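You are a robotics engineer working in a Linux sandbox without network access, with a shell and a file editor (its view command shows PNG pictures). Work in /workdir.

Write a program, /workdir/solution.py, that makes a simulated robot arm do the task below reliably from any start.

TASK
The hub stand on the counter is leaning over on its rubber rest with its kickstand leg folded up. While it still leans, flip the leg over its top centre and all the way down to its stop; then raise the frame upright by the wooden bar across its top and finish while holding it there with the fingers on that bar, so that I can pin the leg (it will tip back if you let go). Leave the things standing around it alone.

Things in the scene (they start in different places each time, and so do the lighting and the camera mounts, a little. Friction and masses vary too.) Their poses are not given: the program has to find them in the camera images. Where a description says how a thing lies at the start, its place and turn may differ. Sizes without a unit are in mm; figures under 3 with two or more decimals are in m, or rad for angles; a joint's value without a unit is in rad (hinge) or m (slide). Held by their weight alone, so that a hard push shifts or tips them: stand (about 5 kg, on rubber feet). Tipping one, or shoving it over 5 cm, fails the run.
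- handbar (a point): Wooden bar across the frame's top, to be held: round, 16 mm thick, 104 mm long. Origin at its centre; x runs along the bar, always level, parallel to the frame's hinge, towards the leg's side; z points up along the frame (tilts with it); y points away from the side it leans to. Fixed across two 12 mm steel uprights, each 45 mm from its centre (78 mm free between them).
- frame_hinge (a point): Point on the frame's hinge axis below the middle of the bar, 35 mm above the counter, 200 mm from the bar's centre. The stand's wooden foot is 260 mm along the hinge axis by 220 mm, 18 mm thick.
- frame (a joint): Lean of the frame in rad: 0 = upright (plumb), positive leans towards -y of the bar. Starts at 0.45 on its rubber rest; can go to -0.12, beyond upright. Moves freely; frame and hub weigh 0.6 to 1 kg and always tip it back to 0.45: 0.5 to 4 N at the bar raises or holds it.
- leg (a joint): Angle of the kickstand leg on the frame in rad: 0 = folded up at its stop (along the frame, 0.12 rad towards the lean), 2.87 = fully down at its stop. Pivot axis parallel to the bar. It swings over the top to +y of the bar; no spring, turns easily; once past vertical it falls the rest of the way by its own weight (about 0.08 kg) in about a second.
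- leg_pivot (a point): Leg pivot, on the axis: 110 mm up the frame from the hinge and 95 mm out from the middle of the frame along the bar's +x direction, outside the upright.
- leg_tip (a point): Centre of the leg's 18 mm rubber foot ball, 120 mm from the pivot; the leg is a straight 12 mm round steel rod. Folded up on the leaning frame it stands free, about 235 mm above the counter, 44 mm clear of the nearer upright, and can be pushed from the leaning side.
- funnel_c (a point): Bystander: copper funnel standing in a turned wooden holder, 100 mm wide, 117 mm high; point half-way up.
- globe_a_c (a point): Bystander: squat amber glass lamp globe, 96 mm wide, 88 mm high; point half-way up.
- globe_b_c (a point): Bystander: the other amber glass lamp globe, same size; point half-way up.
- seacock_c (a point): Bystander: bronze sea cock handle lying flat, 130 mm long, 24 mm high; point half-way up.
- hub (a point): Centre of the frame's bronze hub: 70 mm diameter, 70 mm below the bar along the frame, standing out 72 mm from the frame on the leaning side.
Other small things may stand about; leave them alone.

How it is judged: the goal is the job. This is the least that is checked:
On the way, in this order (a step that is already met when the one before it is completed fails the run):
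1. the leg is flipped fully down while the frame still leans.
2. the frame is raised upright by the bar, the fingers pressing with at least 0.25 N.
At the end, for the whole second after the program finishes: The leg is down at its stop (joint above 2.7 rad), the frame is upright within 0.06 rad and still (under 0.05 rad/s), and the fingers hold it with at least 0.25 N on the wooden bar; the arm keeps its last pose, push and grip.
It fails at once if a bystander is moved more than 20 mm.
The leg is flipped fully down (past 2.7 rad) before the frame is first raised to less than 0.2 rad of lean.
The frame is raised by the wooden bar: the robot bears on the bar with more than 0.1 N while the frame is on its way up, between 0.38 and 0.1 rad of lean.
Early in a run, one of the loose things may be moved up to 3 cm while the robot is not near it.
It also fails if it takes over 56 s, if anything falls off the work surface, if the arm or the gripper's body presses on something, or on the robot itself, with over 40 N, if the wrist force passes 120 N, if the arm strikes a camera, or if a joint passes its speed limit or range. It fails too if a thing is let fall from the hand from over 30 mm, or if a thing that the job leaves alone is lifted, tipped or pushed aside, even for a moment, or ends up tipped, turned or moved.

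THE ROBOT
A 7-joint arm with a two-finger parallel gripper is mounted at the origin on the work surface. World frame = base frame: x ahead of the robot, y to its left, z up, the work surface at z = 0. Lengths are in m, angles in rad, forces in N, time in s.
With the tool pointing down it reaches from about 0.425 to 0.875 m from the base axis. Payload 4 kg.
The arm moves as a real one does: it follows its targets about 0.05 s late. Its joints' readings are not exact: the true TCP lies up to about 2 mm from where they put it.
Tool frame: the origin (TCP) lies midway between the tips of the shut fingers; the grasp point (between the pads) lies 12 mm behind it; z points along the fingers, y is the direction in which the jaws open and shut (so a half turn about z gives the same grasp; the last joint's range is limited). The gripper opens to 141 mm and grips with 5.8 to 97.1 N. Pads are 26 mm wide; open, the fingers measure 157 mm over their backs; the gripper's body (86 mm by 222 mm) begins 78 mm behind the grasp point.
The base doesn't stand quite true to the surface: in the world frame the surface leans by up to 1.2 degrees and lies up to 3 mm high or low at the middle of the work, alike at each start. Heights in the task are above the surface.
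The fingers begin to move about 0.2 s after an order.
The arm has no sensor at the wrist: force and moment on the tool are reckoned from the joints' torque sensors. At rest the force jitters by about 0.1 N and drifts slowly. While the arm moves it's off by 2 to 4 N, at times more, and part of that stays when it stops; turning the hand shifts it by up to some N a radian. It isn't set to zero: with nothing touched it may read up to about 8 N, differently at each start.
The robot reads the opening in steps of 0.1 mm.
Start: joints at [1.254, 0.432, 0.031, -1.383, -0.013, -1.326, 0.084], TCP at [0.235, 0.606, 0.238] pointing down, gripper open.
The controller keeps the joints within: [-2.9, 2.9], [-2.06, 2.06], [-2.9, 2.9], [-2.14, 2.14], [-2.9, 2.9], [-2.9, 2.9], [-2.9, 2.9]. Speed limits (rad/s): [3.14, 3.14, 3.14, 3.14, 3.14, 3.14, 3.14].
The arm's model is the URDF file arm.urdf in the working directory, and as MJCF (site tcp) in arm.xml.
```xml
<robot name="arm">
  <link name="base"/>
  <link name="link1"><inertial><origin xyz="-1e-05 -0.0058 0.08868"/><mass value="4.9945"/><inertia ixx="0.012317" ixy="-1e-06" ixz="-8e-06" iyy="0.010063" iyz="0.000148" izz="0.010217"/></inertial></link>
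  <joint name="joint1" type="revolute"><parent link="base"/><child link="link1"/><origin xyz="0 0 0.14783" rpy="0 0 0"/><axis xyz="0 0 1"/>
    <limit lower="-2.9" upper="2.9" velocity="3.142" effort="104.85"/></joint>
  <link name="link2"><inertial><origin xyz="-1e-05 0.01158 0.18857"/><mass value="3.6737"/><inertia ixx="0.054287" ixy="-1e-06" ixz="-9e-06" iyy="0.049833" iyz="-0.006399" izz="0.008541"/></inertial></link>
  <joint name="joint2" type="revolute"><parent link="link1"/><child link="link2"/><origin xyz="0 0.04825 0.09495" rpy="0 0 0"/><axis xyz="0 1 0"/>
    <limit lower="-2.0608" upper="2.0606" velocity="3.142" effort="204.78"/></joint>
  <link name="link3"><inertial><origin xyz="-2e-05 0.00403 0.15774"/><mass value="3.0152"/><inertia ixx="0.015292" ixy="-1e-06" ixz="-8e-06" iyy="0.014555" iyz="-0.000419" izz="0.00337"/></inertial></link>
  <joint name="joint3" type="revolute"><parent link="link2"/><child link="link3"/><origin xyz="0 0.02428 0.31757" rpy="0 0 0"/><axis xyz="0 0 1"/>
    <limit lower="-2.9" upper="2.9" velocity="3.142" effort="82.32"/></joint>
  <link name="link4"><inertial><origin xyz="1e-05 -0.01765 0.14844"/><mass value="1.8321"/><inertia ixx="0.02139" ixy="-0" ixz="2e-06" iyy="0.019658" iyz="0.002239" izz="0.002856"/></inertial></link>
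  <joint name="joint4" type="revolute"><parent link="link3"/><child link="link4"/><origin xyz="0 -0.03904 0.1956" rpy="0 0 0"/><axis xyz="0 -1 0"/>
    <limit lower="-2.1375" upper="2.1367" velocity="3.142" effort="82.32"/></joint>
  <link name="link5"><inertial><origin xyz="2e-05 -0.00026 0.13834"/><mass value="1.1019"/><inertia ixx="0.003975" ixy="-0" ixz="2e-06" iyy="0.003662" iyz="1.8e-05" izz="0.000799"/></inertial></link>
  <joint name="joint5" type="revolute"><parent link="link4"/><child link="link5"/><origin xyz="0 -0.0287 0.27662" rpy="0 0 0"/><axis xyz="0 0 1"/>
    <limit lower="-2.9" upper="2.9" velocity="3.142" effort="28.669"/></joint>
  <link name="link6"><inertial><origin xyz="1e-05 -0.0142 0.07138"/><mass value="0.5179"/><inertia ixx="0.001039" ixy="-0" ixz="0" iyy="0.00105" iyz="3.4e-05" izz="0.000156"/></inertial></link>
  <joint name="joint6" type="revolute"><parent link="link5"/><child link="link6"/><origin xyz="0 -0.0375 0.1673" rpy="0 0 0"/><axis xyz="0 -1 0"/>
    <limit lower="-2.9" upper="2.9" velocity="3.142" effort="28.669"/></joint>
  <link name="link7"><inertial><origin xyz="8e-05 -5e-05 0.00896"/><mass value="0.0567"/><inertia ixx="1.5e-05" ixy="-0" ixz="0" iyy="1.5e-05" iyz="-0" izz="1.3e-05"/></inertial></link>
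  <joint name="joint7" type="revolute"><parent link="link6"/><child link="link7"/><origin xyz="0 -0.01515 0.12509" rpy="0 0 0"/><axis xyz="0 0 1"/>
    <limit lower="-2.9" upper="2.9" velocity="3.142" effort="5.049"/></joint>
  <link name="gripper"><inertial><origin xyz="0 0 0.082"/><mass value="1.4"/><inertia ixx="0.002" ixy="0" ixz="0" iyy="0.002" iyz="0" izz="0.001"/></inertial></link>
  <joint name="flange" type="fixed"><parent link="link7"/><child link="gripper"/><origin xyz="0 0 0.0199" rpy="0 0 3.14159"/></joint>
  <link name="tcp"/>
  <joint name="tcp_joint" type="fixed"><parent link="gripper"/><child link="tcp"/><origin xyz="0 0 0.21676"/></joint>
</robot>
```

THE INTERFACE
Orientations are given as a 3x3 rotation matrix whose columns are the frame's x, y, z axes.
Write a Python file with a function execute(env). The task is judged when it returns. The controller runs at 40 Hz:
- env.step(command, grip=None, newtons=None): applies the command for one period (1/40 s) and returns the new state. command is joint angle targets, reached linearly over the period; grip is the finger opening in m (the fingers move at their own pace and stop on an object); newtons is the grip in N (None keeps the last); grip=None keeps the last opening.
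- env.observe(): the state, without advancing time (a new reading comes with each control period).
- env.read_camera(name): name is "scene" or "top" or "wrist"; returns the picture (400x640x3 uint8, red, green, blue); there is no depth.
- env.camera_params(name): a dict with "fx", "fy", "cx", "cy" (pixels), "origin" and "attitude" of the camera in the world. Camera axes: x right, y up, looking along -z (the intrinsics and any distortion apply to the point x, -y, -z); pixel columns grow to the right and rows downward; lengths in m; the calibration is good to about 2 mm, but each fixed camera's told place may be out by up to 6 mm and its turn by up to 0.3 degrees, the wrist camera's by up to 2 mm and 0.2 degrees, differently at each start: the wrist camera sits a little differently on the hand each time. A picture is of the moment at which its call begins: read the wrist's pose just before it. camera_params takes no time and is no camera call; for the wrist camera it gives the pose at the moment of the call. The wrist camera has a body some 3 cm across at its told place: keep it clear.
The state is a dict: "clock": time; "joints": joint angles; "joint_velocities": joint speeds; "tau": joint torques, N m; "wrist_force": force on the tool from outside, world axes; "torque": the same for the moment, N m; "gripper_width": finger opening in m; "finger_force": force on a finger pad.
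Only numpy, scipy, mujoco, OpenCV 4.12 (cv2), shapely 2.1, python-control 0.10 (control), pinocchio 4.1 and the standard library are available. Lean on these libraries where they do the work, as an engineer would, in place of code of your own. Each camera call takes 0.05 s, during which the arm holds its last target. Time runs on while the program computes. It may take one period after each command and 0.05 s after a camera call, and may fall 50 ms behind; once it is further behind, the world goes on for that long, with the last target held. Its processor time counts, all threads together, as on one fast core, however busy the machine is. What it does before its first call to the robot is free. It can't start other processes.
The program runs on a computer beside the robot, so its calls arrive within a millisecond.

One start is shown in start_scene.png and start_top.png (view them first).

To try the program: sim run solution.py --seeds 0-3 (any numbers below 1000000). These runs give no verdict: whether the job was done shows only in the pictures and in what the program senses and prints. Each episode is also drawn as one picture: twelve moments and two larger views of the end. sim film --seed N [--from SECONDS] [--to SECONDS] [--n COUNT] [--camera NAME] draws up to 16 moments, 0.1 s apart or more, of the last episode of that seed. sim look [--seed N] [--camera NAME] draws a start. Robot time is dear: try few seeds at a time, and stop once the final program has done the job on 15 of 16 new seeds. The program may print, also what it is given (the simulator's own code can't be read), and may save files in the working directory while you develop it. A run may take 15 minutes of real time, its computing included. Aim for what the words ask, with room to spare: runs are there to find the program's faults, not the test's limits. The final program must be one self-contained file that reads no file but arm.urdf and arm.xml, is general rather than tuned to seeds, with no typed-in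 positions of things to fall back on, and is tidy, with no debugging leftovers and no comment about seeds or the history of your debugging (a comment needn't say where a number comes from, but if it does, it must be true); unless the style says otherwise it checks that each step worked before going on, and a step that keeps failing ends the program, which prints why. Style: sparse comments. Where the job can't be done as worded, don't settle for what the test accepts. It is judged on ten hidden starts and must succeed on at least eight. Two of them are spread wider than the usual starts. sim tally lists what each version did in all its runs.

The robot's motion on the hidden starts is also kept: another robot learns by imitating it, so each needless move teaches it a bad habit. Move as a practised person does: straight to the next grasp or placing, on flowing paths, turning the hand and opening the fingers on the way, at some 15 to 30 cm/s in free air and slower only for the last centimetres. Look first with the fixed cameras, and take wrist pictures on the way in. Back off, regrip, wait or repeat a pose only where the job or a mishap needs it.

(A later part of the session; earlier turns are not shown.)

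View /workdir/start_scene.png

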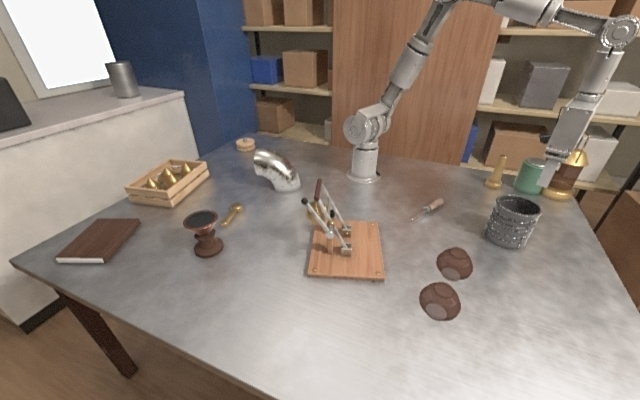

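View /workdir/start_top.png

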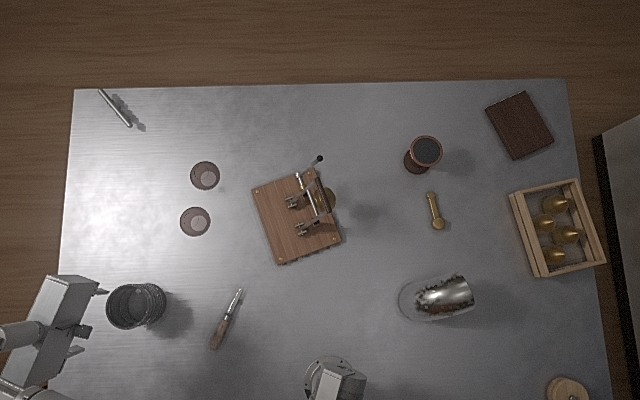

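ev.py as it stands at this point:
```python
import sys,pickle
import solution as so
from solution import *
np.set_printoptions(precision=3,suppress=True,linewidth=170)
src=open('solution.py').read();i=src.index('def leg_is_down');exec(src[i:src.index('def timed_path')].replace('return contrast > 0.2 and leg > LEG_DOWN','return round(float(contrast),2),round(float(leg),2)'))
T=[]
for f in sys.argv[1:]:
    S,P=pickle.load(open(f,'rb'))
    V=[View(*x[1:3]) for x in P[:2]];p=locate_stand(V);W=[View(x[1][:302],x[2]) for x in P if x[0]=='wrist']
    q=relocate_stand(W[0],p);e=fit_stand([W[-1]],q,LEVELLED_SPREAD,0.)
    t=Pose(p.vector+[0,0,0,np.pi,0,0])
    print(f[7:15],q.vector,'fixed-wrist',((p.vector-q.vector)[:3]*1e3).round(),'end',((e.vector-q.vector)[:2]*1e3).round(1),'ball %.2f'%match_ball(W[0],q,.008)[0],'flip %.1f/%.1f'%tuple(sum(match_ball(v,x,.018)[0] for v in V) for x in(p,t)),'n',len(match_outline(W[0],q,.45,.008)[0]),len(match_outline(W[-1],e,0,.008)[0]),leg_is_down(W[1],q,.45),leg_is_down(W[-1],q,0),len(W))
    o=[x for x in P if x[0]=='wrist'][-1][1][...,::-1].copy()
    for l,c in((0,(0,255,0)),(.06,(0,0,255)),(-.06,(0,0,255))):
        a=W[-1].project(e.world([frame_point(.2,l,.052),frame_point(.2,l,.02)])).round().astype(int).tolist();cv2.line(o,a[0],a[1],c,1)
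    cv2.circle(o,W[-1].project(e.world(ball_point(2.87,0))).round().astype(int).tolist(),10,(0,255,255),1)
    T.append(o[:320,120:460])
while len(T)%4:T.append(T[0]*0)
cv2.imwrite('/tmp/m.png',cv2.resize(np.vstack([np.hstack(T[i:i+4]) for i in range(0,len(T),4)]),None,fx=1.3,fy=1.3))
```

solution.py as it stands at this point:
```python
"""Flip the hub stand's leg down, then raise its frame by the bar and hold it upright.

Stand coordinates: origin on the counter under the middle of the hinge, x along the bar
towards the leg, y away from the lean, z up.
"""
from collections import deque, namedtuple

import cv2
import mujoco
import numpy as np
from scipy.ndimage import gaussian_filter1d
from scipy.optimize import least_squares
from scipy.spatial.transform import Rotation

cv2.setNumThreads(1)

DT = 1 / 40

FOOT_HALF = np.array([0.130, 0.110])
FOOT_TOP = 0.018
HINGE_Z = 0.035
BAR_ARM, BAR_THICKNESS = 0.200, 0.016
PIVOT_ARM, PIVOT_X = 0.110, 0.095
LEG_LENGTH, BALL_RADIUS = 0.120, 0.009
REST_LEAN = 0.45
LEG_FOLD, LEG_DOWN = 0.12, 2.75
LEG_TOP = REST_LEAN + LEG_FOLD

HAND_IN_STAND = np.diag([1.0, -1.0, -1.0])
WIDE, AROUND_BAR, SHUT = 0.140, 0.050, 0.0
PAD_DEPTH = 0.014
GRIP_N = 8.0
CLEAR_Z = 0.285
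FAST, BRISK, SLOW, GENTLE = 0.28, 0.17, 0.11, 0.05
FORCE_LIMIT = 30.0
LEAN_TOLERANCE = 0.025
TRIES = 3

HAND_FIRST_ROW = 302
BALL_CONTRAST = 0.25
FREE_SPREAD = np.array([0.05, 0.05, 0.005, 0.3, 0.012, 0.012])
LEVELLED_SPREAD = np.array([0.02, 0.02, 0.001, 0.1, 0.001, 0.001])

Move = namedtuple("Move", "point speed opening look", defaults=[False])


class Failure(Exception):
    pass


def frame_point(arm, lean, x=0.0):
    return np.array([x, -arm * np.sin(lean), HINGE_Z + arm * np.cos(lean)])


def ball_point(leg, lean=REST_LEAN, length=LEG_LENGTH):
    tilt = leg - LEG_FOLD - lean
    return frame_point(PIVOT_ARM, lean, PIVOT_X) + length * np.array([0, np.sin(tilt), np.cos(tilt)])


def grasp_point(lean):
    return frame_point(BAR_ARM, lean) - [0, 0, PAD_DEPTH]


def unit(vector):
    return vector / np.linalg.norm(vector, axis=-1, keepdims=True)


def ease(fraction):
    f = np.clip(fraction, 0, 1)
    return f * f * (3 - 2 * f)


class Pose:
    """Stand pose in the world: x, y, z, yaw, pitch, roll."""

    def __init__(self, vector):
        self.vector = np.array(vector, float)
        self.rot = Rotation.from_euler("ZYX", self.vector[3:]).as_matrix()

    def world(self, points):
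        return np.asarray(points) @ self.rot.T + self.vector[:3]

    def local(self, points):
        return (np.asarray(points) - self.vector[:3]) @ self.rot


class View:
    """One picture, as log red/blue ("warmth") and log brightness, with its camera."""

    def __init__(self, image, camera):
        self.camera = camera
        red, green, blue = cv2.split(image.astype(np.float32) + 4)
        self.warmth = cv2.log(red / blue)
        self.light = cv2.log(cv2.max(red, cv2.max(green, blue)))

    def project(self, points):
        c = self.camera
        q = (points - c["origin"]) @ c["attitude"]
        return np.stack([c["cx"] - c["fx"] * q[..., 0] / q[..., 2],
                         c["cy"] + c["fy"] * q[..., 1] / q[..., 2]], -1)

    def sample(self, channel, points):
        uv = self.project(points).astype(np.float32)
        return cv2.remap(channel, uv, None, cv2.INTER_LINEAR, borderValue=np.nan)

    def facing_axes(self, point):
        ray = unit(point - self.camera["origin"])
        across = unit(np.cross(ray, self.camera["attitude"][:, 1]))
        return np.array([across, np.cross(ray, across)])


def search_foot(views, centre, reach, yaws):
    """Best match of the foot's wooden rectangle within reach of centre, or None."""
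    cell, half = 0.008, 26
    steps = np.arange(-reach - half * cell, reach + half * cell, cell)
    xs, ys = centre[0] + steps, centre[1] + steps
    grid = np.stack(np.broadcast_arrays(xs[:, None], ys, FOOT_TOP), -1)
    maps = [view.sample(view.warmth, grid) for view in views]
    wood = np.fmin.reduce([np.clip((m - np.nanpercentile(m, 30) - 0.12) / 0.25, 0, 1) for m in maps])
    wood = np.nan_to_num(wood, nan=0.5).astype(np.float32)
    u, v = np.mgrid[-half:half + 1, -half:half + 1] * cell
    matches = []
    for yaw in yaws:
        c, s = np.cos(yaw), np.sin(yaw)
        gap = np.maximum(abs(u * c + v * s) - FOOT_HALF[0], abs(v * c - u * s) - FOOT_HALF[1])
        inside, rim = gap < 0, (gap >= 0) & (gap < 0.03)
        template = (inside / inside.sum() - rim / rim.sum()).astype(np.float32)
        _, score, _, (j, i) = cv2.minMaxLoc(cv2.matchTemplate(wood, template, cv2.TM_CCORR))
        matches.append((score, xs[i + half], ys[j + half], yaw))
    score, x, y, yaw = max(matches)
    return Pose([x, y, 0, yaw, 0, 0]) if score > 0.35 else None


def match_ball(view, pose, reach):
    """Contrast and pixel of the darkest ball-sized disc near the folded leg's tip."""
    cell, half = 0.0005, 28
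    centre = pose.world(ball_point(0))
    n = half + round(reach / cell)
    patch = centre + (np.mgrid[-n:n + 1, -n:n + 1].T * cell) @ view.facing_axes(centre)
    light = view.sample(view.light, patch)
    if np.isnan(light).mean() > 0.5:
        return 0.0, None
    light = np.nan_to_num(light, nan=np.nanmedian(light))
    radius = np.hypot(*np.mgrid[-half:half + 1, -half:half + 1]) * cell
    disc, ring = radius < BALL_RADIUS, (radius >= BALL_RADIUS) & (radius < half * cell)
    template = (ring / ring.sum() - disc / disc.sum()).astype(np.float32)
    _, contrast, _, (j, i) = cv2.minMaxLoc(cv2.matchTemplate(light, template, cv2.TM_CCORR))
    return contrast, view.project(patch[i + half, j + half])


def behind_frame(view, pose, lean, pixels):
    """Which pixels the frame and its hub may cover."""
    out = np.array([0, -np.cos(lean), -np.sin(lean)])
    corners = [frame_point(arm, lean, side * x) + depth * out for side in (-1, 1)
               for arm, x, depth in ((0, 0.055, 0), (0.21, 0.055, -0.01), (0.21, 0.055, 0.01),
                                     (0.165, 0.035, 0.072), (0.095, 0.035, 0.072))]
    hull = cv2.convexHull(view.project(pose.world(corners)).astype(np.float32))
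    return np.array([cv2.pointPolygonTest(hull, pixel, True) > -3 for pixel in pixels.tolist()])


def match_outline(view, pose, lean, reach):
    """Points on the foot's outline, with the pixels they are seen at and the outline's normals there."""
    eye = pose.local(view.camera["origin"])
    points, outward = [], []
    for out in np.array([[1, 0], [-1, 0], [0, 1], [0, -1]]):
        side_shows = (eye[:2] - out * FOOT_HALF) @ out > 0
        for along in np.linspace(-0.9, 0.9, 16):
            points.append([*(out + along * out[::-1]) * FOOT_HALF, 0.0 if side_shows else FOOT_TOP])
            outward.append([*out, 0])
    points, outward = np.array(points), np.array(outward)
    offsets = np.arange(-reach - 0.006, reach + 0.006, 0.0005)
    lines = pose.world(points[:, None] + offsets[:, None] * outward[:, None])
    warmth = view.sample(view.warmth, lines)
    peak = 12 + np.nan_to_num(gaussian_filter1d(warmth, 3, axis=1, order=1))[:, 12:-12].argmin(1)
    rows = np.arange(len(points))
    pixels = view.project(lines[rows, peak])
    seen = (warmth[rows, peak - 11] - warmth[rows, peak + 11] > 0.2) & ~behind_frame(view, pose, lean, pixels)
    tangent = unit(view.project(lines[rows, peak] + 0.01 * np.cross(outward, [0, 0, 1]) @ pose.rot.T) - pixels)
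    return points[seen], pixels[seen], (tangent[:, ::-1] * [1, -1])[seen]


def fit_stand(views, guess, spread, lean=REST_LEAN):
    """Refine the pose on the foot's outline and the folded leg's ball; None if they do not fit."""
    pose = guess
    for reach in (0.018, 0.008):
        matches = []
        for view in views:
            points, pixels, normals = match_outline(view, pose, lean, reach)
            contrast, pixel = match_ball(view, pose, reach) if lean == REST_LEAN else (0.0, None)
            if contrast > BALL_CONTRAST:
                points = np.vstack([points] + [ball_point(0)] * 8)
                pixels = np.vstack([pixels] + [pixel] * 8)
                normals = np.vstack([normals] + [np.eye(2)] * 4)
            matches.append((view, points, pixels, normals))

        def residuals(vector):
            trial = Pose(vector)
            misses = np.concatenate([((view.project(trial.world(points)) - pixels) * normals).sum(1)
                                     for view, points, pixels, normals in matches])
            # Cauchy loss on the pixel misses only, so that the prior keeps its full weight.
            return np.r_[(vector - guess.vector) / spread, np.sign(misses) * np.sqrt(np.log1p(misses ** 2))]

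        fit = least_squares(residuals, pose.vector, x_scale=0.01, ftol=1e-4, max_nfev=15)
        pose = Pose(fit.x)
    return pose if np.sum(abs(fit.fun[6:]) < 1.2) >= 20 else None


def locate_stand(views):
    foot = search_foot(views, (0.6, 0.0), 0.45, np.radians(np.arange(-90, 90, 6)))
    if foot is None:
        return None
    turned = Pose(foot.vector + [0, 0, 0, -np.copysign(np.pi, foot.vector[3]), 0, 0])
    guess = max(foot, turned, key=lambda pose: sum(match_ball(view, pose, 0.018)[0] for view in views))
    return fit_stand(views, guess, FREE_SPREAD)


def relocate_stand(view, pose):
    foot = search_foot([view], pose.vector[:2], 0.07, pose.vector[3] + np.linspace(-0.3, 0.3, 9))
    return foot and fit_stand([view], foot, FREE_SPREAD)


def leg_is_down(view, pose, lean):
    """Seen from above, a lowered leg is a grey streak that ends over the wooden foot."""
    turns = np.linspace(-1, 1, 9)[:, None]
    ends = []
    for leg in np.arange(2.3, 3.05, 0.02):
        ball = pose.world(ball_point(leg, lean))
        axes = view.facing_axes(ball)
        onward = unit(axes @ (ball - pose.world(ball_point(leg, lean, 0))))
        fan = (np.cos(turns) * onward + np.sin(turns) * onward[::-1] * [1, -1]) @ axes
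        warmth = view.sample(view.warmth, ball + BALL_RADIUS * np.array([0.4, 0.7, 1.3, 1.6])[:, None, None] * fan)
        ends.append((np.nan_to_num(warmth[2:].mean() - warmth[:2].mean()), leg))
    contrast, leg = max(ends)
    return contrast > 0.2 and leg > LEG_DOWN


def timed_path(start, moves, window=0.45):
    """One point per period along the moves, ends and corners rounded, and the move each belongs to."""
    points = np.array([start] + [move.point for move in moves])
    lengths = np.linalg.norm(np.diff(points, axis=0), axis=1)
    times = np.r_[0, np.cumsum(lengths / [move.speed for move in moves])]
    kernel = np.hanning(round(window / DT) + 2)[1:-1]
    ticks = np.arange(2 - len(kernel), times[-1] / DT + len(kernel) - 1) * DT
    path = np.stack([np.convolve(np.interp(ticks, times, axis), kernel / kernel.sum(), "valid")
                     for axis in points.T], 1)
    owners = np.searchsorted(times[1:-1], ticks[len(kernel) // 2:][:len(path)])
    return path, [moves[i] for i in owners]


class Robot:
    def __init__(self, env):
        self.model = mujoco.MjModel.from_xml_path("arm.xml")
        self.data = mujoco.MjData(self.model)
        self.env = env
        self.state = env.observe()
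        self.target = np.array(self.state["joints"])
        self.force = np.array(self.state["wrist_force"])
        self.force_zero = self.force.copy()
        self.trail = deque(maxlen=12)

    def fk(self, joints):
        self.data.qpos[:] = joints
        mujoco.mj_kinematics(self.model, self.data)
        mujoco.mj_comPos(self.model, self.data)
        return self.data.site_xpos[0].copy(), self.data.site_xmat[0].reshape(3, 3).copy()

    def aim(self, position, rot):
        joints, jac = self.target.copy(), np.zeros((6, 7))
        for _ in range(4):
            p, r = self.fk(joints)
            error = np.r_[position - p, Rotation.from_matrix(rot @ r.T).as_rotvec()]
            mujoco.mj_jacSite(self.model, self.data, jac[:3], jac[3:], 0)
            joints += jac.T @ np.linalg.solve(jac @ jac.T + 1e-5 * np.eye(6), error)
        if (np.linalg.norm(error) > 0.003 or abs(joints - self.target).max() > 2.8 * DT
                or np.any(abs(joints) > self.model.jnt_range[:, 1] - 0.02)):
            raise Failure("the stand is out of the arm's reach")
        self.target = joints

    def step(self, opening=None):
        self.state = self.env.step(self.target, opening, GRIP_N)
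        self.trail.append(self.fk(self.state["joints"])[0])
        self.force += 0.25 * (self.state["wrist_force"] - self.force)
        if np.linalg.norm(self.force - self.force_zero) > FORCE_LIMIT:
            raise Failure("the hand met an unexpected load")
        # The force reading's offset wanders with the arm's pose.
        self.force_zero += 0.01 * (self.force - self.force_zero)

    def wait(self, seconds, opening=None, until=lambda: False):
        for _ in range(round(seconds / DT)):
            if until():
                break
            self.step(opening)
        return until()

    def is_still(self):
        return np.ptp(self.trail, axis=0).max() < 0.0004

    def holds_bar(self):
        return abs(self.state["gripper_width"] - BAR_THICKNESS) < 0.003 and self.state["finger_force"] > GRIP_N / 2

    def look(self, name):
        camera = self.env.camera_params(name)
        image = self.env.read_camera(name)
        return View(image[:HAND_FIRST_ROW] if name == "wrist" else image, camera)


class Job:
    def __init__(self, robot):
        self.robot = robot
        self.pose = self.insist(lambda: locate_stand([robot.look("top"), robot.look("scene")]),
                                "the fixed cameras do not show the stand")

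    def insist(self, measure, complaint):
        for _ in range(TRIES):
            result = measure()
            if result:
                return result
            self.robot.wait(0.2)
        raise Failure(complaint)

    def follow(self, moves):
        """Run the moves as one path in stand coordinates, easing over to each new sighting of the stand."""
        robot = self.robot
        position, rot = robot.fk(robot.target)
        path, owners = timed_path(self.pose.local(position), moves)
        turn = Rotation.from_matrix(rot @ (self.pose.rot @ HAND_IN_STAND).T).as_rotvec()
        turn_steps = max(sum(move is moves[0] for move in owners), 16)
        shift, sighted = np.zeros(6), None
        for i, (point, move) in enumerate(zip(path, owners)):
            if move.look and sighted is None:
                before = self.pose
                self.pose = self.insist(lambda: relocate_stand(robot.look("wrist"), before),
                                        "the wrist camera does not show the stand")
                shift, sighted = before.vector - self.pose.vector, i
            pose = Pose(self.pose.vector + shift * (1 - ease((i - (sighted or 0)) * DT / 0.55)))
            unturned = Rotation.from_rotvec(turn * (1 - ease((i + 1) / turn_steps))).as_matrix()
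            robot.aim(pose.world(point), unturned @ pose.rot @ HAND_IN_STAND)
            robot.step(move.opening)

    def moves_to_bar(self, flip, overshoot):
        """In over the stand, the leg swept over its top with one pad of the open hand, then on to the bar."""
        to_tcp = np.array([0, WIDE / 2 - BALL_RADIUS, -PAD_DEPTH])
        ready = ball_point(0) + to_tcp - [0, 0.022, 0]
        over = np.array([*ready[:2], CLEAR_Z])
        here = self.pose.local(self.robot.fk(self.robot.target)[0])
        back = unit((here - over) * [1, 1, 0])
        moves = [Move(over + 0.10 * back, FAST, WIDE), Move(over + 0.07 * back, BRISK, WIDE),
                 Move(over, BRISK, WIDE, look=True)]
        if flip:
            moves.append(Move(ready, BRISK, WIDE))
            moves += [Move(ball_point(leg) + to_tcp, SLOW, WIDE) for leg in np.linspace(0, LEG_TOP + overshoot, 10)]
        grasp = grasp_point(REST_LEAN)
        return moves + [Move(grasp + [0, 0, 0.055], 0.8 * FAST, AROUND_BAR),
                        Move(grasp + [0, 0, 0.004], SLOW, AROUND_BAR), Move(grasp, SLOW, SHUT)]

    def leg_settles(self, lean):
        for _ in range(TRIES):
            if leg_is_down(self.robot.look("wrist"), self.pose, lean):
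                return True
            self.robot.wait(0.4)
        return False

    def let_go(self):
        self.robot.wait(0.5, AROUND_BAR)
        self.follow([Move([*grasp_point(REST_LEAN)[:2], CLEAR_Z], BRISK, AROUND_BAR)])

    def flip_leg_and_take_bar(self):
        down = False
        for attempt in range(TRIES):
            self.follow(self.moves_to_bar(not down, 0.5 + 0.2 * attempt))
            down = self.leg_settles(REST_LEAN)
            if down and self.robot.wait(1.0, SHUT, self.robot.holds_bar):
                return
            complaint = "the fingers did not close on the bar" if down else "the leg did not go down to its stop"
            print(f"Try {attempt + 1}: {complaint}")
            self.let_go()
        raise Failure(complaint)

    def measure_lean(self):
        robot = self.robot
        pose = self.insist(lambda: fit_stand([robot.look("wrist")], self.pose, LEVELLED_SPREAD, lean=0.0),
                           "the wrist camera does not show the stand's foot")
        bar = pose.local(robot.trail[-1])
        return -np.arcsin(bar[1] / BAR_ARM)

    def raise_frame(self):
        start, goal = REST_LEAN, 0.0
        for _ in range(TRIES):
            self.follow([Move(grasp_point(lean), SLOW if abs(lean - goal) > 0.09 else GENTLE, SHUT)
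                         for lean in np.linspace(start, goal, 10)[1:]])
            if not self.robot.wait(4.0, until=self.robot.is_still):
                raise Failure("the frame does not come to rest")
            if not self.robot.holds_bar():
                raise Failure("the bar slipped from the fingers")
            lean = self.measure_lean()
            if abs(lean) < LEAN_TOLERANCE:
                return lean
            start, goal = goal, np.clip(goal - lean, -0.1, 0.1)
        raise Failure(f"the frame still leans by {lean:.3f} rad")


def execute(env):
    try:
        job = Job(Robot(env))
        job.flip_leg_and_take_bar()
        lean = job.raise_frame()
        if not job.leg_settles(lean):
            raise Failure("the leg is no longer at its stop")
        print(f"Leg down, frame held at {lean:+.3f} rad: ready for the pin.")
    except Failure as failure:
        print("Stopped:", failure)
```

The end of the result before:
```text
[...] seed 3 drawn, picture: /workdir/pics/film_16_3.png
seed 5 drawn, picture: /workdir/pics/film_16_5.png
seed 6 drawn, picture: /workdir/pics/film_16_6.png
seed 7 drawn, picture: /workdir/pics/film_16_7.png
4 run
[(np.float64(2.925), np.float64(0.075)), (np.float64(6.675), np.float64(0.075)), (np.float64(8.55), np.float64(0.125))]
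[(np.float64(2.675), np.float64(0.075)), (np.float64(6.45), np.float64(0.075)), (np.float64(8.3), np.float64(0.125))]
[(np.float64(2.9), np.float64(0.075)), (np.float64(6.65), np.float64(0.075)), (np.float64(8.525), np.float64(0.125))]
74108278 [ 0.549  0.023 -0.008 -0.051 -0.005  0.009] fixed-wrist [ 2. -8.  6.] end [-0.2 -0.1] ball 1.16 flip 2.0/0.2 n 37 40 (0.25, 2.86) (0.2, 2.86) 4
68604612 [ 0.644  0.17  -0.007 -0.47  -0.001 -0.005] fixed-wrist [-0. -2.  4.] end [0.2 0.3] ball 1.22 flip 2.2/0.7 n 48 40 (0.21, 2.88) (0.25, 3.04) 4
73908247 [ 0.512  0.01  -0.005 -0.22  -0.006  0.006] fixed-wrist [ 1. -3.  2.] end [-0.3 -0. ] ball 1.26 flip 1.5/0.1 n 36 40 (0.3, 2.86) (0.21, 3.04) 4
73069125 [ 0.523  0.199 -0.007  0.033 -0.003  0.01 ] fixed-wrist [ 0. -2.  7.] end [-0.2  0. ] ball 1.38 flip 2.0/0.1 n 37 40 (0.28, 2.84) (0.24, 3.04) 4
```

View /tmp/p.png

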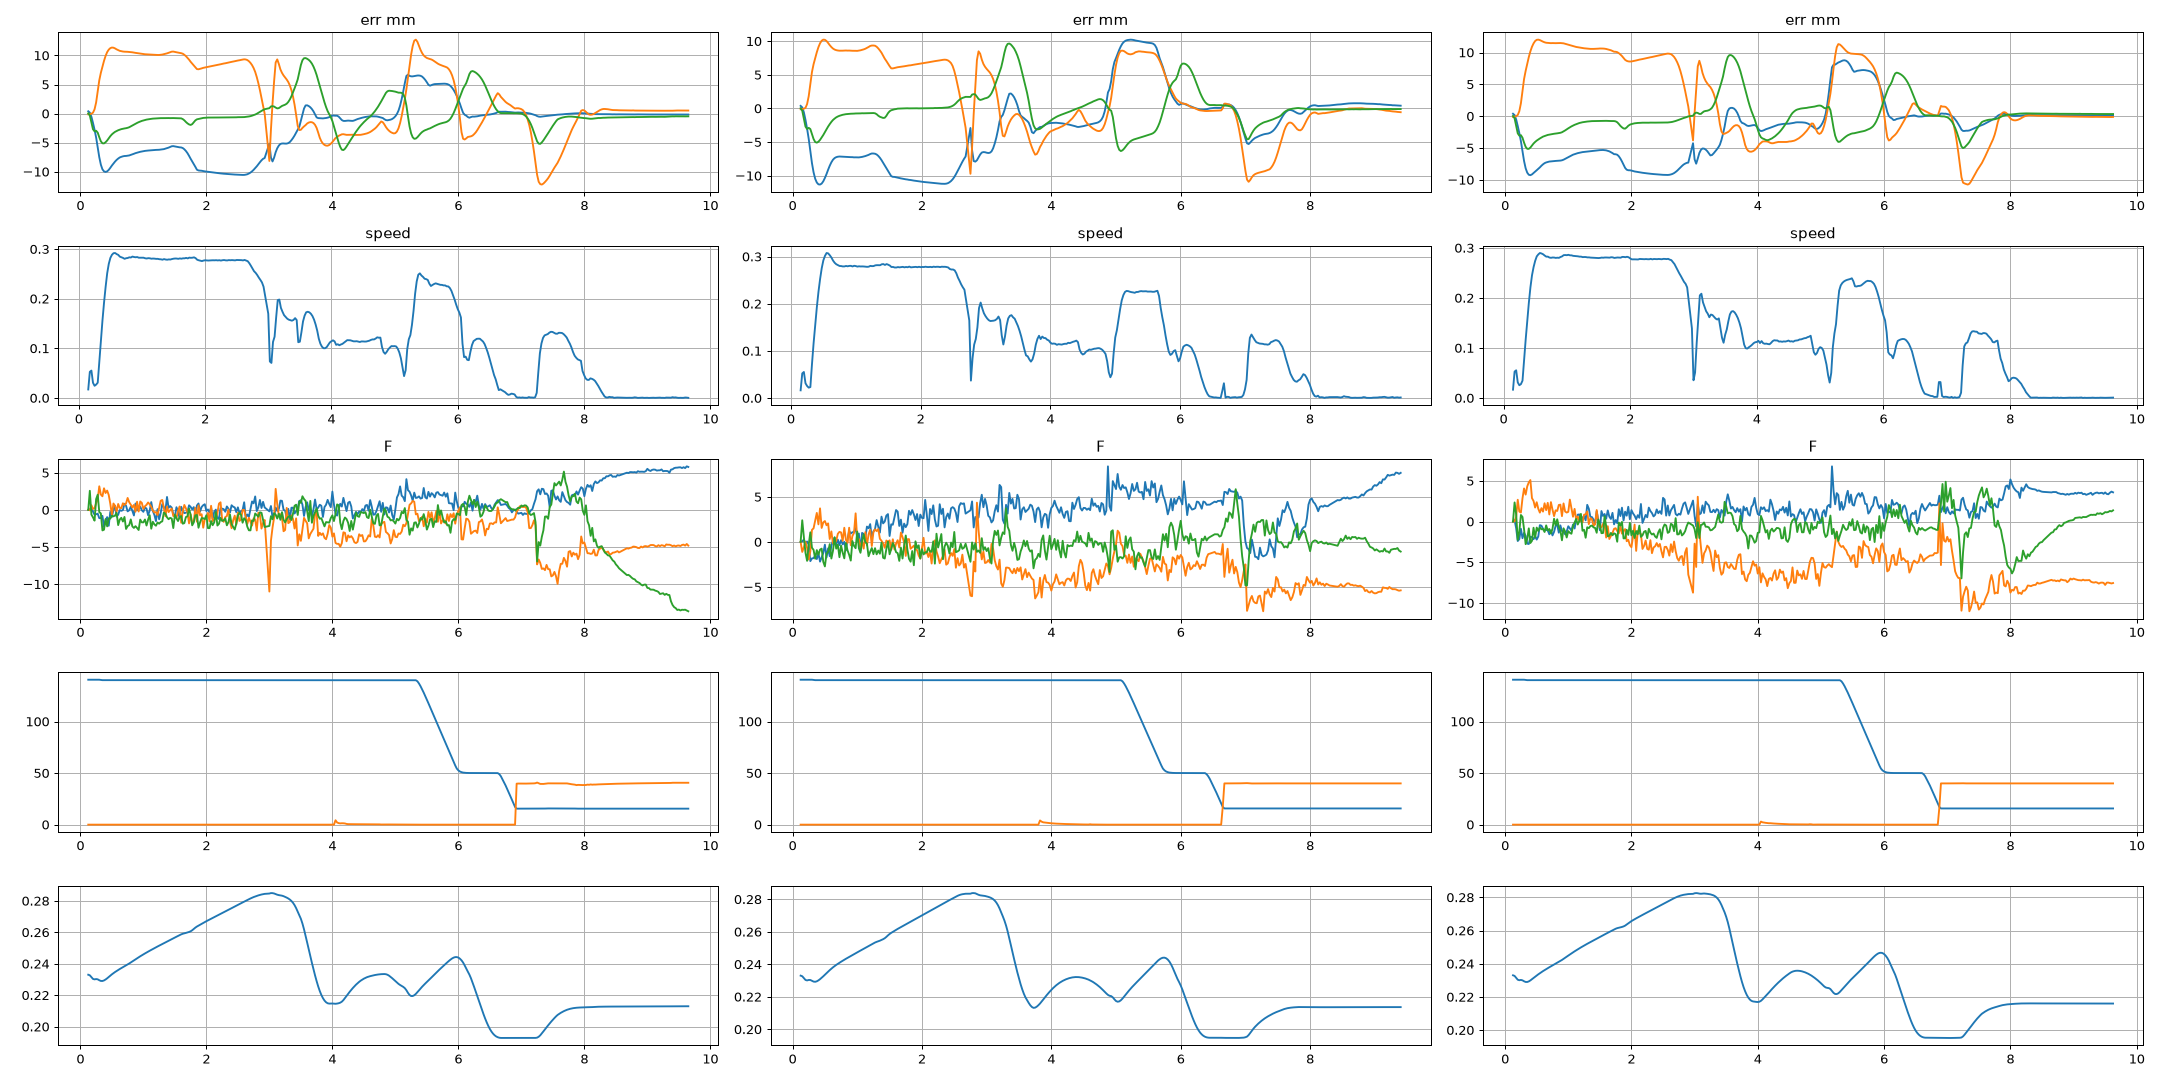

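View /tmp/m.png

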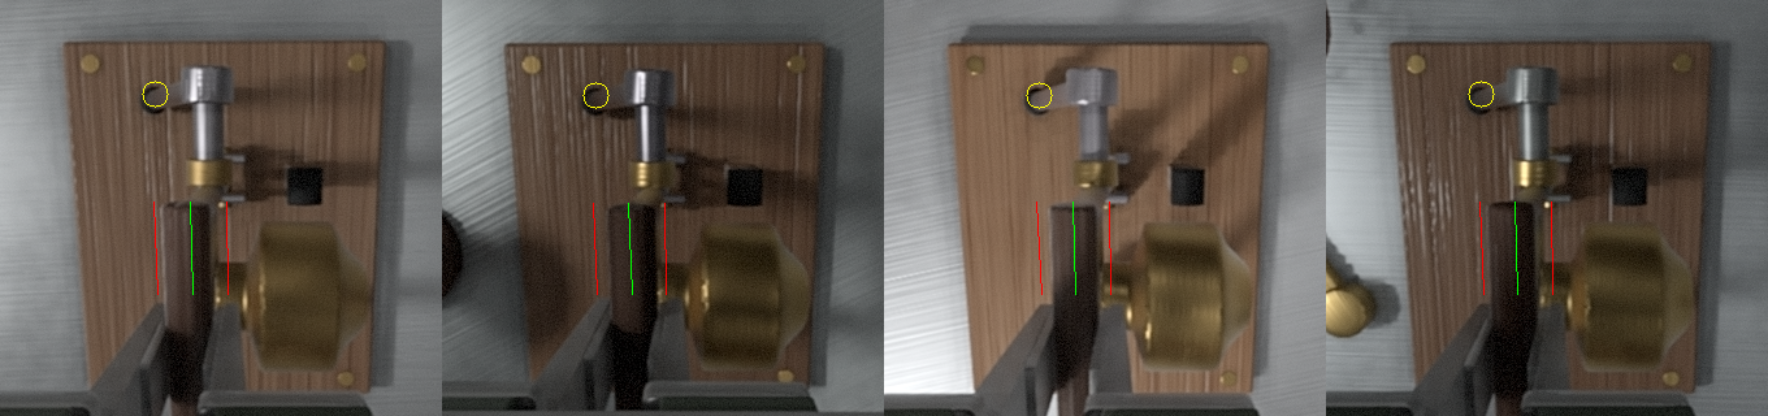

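```bash
cd /workdir; cat > /tmp/t.py <<'E'
import sys;sys.path.insert(0,'.')
import pickle,glob
from solution import *
np.set_printoptions(precision=4,suppress=True,linewidth=150)
out=[]
for f in ['data/r_71432277.pkl','data/r_73908247.pkl','data/r_68604612.pkl','data/r_74108278.pkl']:
    S,P=pickle.load(open(f,'rb'))
    p=locate_stand([View(*x[1:3]) for x in P[:2]]);X=[x for x in P if x[0]=='wrist']
    W=[View(x[1][:302],x[2]) for x in X];q=relocate_stand(W[0],p);print(f,q.vector)
    def tri(obs):
        r=least_squares(lambda x:np.concatenate([w.project(x)-u for w,u in obs]),q.world([0,0,.02]));return q.local(r.x),abs(r.fun).max().round(2),len(obs)
    for sx,sy in((1,1),(1,-1),(-1,1)):
        obs=[]
        for w,x in zip(W,X):
            c=w.project(q.world([sx*.115,sy*.095,.019])).round().astype(int)
            if not(10<c[1]<292):continue
            a=x[1][c[1]-10:c[1]+11,c[0]-10:c[0]+11].astype(float)+4;g=cv2.GaussianBlur((2*a[...,1]-a[...,0]-a[...,2])/a.sum(2),None,1)
            if g.max()-np.median(g)<.04:continue
            m=g>(g.max()+np.median(g))/2;yy,xx=np.nonzero(m)
            if xx.std()<4 and yy.std()<4:obs.append((w,c-10+[xx.mean(),yy.mean()]))
        if len(obs)>1:print(sx,sy,tri(obs))
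    w=W[2 if len(W)==5 else 1];x=X[2 if len(W)==5 else 1]
    o=cv2.resize(x[1][:200,40:360,::-1],None,fx=3,fy=3,interpolation=cv2.INTER_CUBIC)
    pts=[[.13,y,.018] for y in np.linspace(-.11,.11,12)]+[[x_,s*.11,.018] for x_ in np.linspace(0,.13,8) for s in(-1,1)]+[ball_point(2.87),frame_point(.11,.45,.095),frame_point(.2,.45,.052),[.045,0,.035]]
    for u in (w.project(q.world(pts))-[40,0]+.5)*3-.5:cv2.circle(o,u.round().astype(int).tolist(),2,(0,255,0),-1)
    out.append(o)
cv2.imwrite('/tmp/m.png',np.vstack([np.hstack(out[:2]),np.hstack(out[2:])]))
E
python /tmp/t.py
```

View /tmp/m.png

```text
data/r_71432277.pkl [ 0.5683  0.0186 -0.005  -0.4436 -0.0024 -0.0006]
1 1 (array([0.1152, 0.0906, 0.0214]), np.float64(0.42), 5)
1 -1 (array([ 0.1159, -0.0897,  0.0179]), np.float64(0.49), 5)
-1 1 (array([-0.1133,  0.0899,  0.0286]), np.float64(0.14), 2)
data/r_73908247.pkl [ 0.5122  0.0098 -0.0053 -0.2201 -0.0056  0.0056]
1 1 (array([0.1146, 0.0899, 0.0226]), np.float64(0.22), 4)
1 -1 (array([ 0.1152, -0.09  ,  0.0207]), np.float64(0.55), 4)
data/r_68604612.pkl [ 0.6438  0.1696 -0.0072 -0.4698 -0.0005 -0.0053]
1 1 (array([0.1154, 0.0899, 0.023 ]), np.float64(0.21), 3)
1 -1 (array([ 0.1162, -0.0899,  0.0192]), np.float64(0.79), 4)
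data/r_74108278.pkl [ 0.5488  0.0225 -0.0075 -0.0511 -0.0054  0.0091]
1 1 (array([0.1149, 0.0901, 0.0243]), np.float64(0.44), 4)
1 -1 (array([ 0.1158, -0.0898,  0.022 ]), np.float64(0.65), 4)
```

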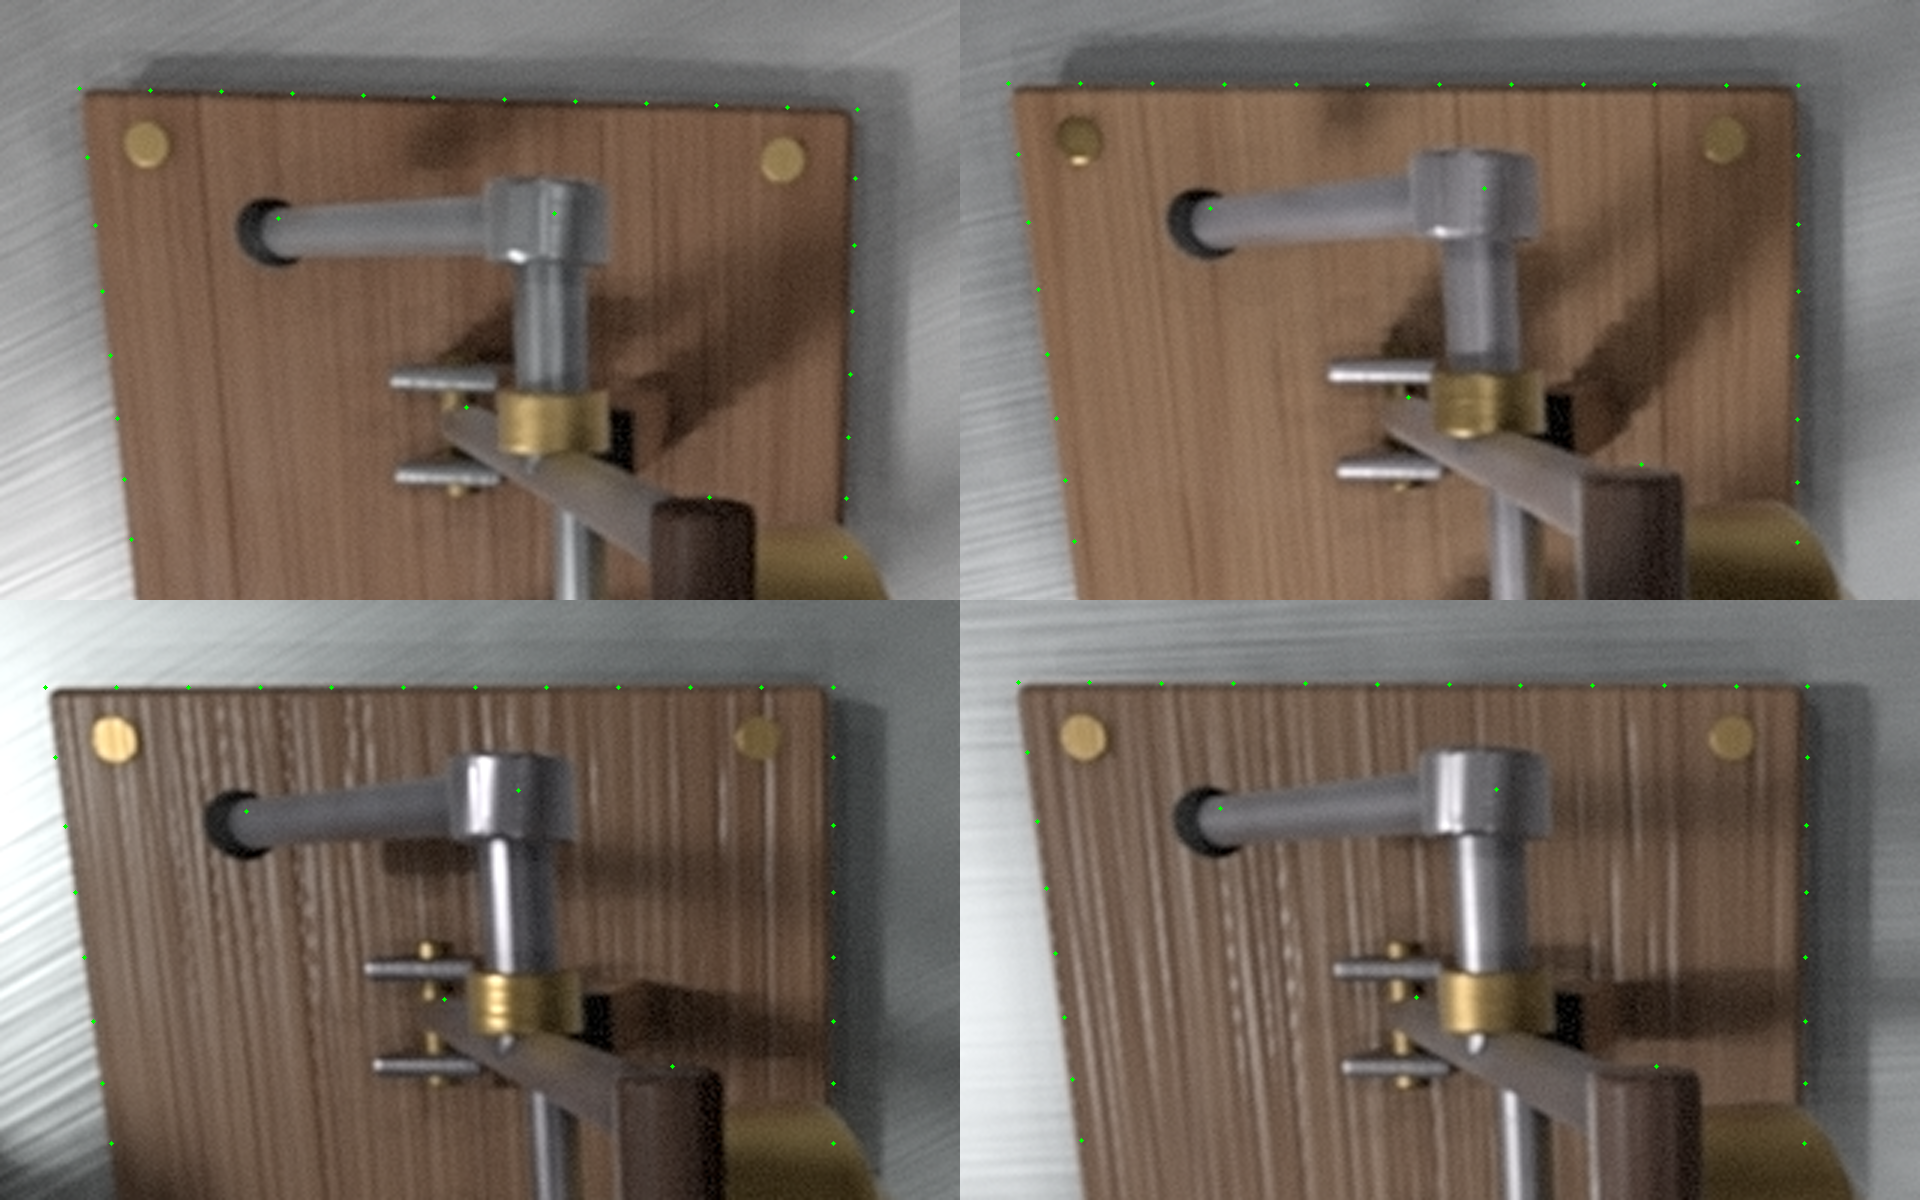

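```bash
cd /workdir; cat > /tmp/t.py <<'E'
import sys;sys.path.insert(0,'.')
import pickle,glob
from solution import *
import solution
np.set_printoptions(precision=4,suppress=True,linewidth=150)
R=[]
man=[((270,232),(455,425)),((242,223),(443,418)),((239,224),(432,415)),((249,222),(443,415))]
for f,m in zip(['data/r_71432277.pkl','data/r_73908247.pkl','data/r_68604612.pkl','data/r_74108278.pkl'],man):
    S,P=pickle.load(open(f,'rb'))
    p=locate_stand([View(*x[1:3]) for x in P[:2]]);X=[x for x in P if x[0]=='wrist']
    W=[View(x[1][:302],x[2]) for x in X];q=relocate_stand(W[0],p)
    k=2 if len(W)==5 else 1
    E=[(w,*match_outline(w,q,.45 if i<=k else 0,.008)) for i,w in enumerate(W) if i<=k or i==len(W)-1]
    B=[(W[0],ball_point(0),match_ball(W[0],q,.008)[1])]+[(W[k],pt,(np.array(u)+.5)/3-.5+[40,0]) for pt,u in zip((ball_point(2.87),[.045,0,.035]),m)]
    R.append((q,E,B))
def res(v,show=0):
    r=[]
    for i,(q,E,B) in enumerate(R):
        p=Pose(v[4+6*i:10+6*i])
        for w,pts,px,n in E:
            pp=pts*[1-v[2]/.13,1-v[2]/.11,1]+[v[0],v[1],v[3]]
            r.append(((w.project(p.world(pp))-px)*n).sum(1))
        for w,pt,u in B:
            e=w.project(p.world(pt))-u;r.append(3*e)
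            if show:print(e,end='')
        if show:print('\n',p.vector,p.rot[:,2])
    return np.concatenate(r)
f=least_squares(res,np.r_[0,0,0,0,np.concatenate([r[0].vector for r in R])],loss='soft_l1',x_scale=.01);print(f.x[:4],np.median(abs(f.fun)));res(f.x,1)
E
python /tmp/t.py
```

```text
[ 0.0052 -0.0011  0.0007 -0.0033] 0.2079232961211882
[-0.0325  0.0629][-0.3433  0.0482][ 1.2188 -1.0992]
 [ 0.5648  0.0217 -0.0008 -0.4415  0.0147  0.0019] [ 0.0125 -0.008   0.9999]
[0.1941 0.0184][-0.4471  0.2347][-0.8875 -1.1379]
 [ 0.5074  0.0115  0.0012 -0.217   0.0164  0.0045] [ 0.015  -0.0079  0.9999]
[-0.0792 -0.0296][-0.0365  0.5115][ 1.9518 -0.1207]
 [ 0.6403  0.1726 -0.0029 -0.4676  0.018  -0.0012] [ 0.0166 -0.007   0.9998]
[-0.0378 -0.0625][-0.102   0.3161][ 1.5357 -0.0629]
 [ 0.5438  0.0233 -0.0002 -0.0474  0.0175  0.0061] [ 0.0172 -0.0069  0.9998]
```

```bash
cd /workdir; python - <<'E'
s=open('solution.py').read()
def rep(a,b):
    global s
    assert s.count(a)==1,a
    s=s.replace(a,b)
rep('''FOOT_HALF = np.array([0.130, 0.110])
FOOT_TOP = 0.018
''','''# The foot's outline as it shows in wrist pictures.
FOOT_CENTRE = np.array([0.005, -0.001])
FOOT_HALF = np.array([0.1293, 0.1093])
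FOOT_TOP = 0.015

''')
rep("0.3, 0.012, 0.012]","0.3, 0.015, 0.015]")
rep('''(eye[:2] - out * FOOT_HALF)''','''(eye[:2] - FOOT_CENTRE - out * FOOT_HALF)''')
rep('''            points.append([*(out + along * out[::-1]) * FOOT_HALF, 0.0''','''            points.append([*FOOT_CENTRE + (out + along * out[::-1]) * FOOT_HALF, 0.0''')
rep('''    return Pose([x, y, 0, yaw, 0, 0]) if score > 0.35 else None
''','''    return stand_on_foot((x, y), yaw) if score > 0.35 else None
''')
rep('''def search_foot(''','''def stand_on_foot(centre, yaw):
    return Pose([*Pose([*centre, 0, yaw, 0, 0]).world([*-FOOT_CENTRE, 0]), yaw, 0, 0])


def search_foot(''')
rep('''    turned = Pose(foot.vector + [0, 0, 0, -np.copysign(np.pi, foot.vector[3]), 0, 0])
''','''    yaw = foot.vector[3]
    turned = stand_on_foot(foot.world([*FOOT_CENTRE, 0])[:2], yaw - np.copysign(np.pi, yaw))
''')
rep('''as log red/blue ("warmth") and log brightness, with its camera."""''','''as log red/blue (warmth), red minus blue (tint) and log brightness, with its camera."""''')
rep('''        self.light =''','''        self.tint = red - blue
        self.light =''')
i=s.index('def leg_is_down');j=s.index('def timed_path')
s=s[:i]+'''def leg_is_down(view, pose, lean):
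    """Seen from above, a lowered leg is a grey streak that ends over the wooden foot."""
    turns = np.linspace(-1.2, 1.2, 11)[:, None]
    radii = BALL_RADIUS * np.array([0.3, 0.6, 1.4, 1.7])[:, None, None]
    wood = np.nanmedian(view.sample(view.tint, pose.world(np.mgrid[0.07:0.12:8j, 0.02:0.1:8j, 0:0:1j].T[0])))
    ends = []
    for leg in np.arange(2.3, 3.05, 0.02):
        ball = pose.world(ball_point(leg, lean))
        axes = view.facing_axes(ball)
        onward = unit(axes @ (ball - pose.world(ball_point(leg, lean, 0))))
        fan = (np.cos(turns) * onward + np.sin(turns) * onward[::-1] * [1, -1]) @ axes
        tint = view.sample(view.tint, ball + radii * fan)
        ends.append((np.nan_to_num((tint[2:].mean() - tint[:2].mean()) / wood), leg))
    contrast, leg = max(ends)
    return contrast > 0.3 and leg > LEG_DOWN


'''+s[j:]
rep('''    def is_still(self):
        return np.ptp(self.trail, axis=0).max() < 0.0004
''','''    def come_to_rest(self):
        """Wait until the hand is still, then aim where it is, so that the servos build up no load."""
        if not self.wait(4.0, until=lambda: np.ptp(self.trail, axis=0).max() < 0.0006):
            raise Failure("the frame does not come to rest")
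        self.target = np.array(self.state["joints"])
        self.step()
''')
rep('''            if not self.robot.wait(4.0, until=self.robot.is_still):
                raise Failure("the frame does not come to rest")
''','''            self.robot.come_to_rest()
''')
open('solution.py','w').write(s)
w=open('wrap.txt').read()
w=w.replace("L.steps[n-1:]","L.steps[n:]");open('wrap.txt','w').write(w)
e=open('ev.py').read()
e=e.replace("contrast > 0.2 and","contrast > 0.3 and").replace("leg_is_down(W[1],q,.45)","leg_is_down(W[0],q,.45),leg_is_down(W[-3 if len(W)==4 else 2],q,.45)");open('ev.py','w').write(e)
E
python ev.py data/r_*.pkl
```

View /tmp/m.png

```text
68604612 [ 0.64   0.172 -0.003 -0.467  0.016 -0.002] fixed-wrist [-1. -2.  1.] end [-0.2  0.1] ball 1.21 flip 2.2/0.6 n 48 40 (0.06, 2.76) (0.99, 2.9) (0.73, 2.86) 4
71432277 [ 0.565  0.021 -0.    -0.441  0.015  0.   ] fixed-wrist [ 5. -0. 11.] end [-0.1  0.2] ball 1.37 flip 1.9/0.1 n 50 40 (0.06, 2.48) (1.01, 2.88) (0.79, 2.86) 5
72666799 [ 0.493  0.028  0.001 -0.591  0.014 -0.009] fixed-wrist [6. 3. 1.] end [-0.6  1.3] ball 1.32 flip 1.9/0.1 n 49 41 (0.01, 2.66) (1.03, 2.88) (0.77, 2.86) 4
72876818 [0.528 0.062 0.    0.031 0.015 0.006] fixed-wrist [-2.  0. -7.] end [-0.9 -0.2] ball 0.66 flip 2.4/0.1 n 37 39 (0.01, 2.66) (1.0, 2.88) (0.69, 2.86) 4
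73069125 [ 0.518  0.199 -0.     0.037  0.017  0.006] fixed-wrist [ 0. -2.  3.] end [-0.3  0.1] ball 1.36 flip 2.1/0.1 n 37 40 (0.04, 2.74) (1.14, 2.88) (0.87, 2.86) 4
73115465 [ 0.554  0.133 -0.002 -0.302  0.015 -0.001] fixed-wrist [-3. -4.  3.] end [0.1 0.2] ball 1.05 flip 2.0/0.0 n 49 40 (0.02, 2.96) (1.05, 2.88) (0.83, 2.86) 4
73908247 [ 0.508  0.011  0.001 -0.216  0.014  0.004] fixed-wrist [ 2. -4. -2.] end [-0.4 -0.1] ball 1.24 flip 1.5/0.2 n 37 40 (0.01, 2.54) (1.02, 2.88) (0.84, 2.86) 4
74108278 [ 0.544  0.023 -0.001 -0.047  0.014  0.007] fixed-wrist [ 2. -7.  1.] end [-0.5 -0. ] ball 1.14 flip 2.0/0.3 n 37 40 (0.07, 2.84) (1.01, 2.88) (0.82, 2.86) 4
```

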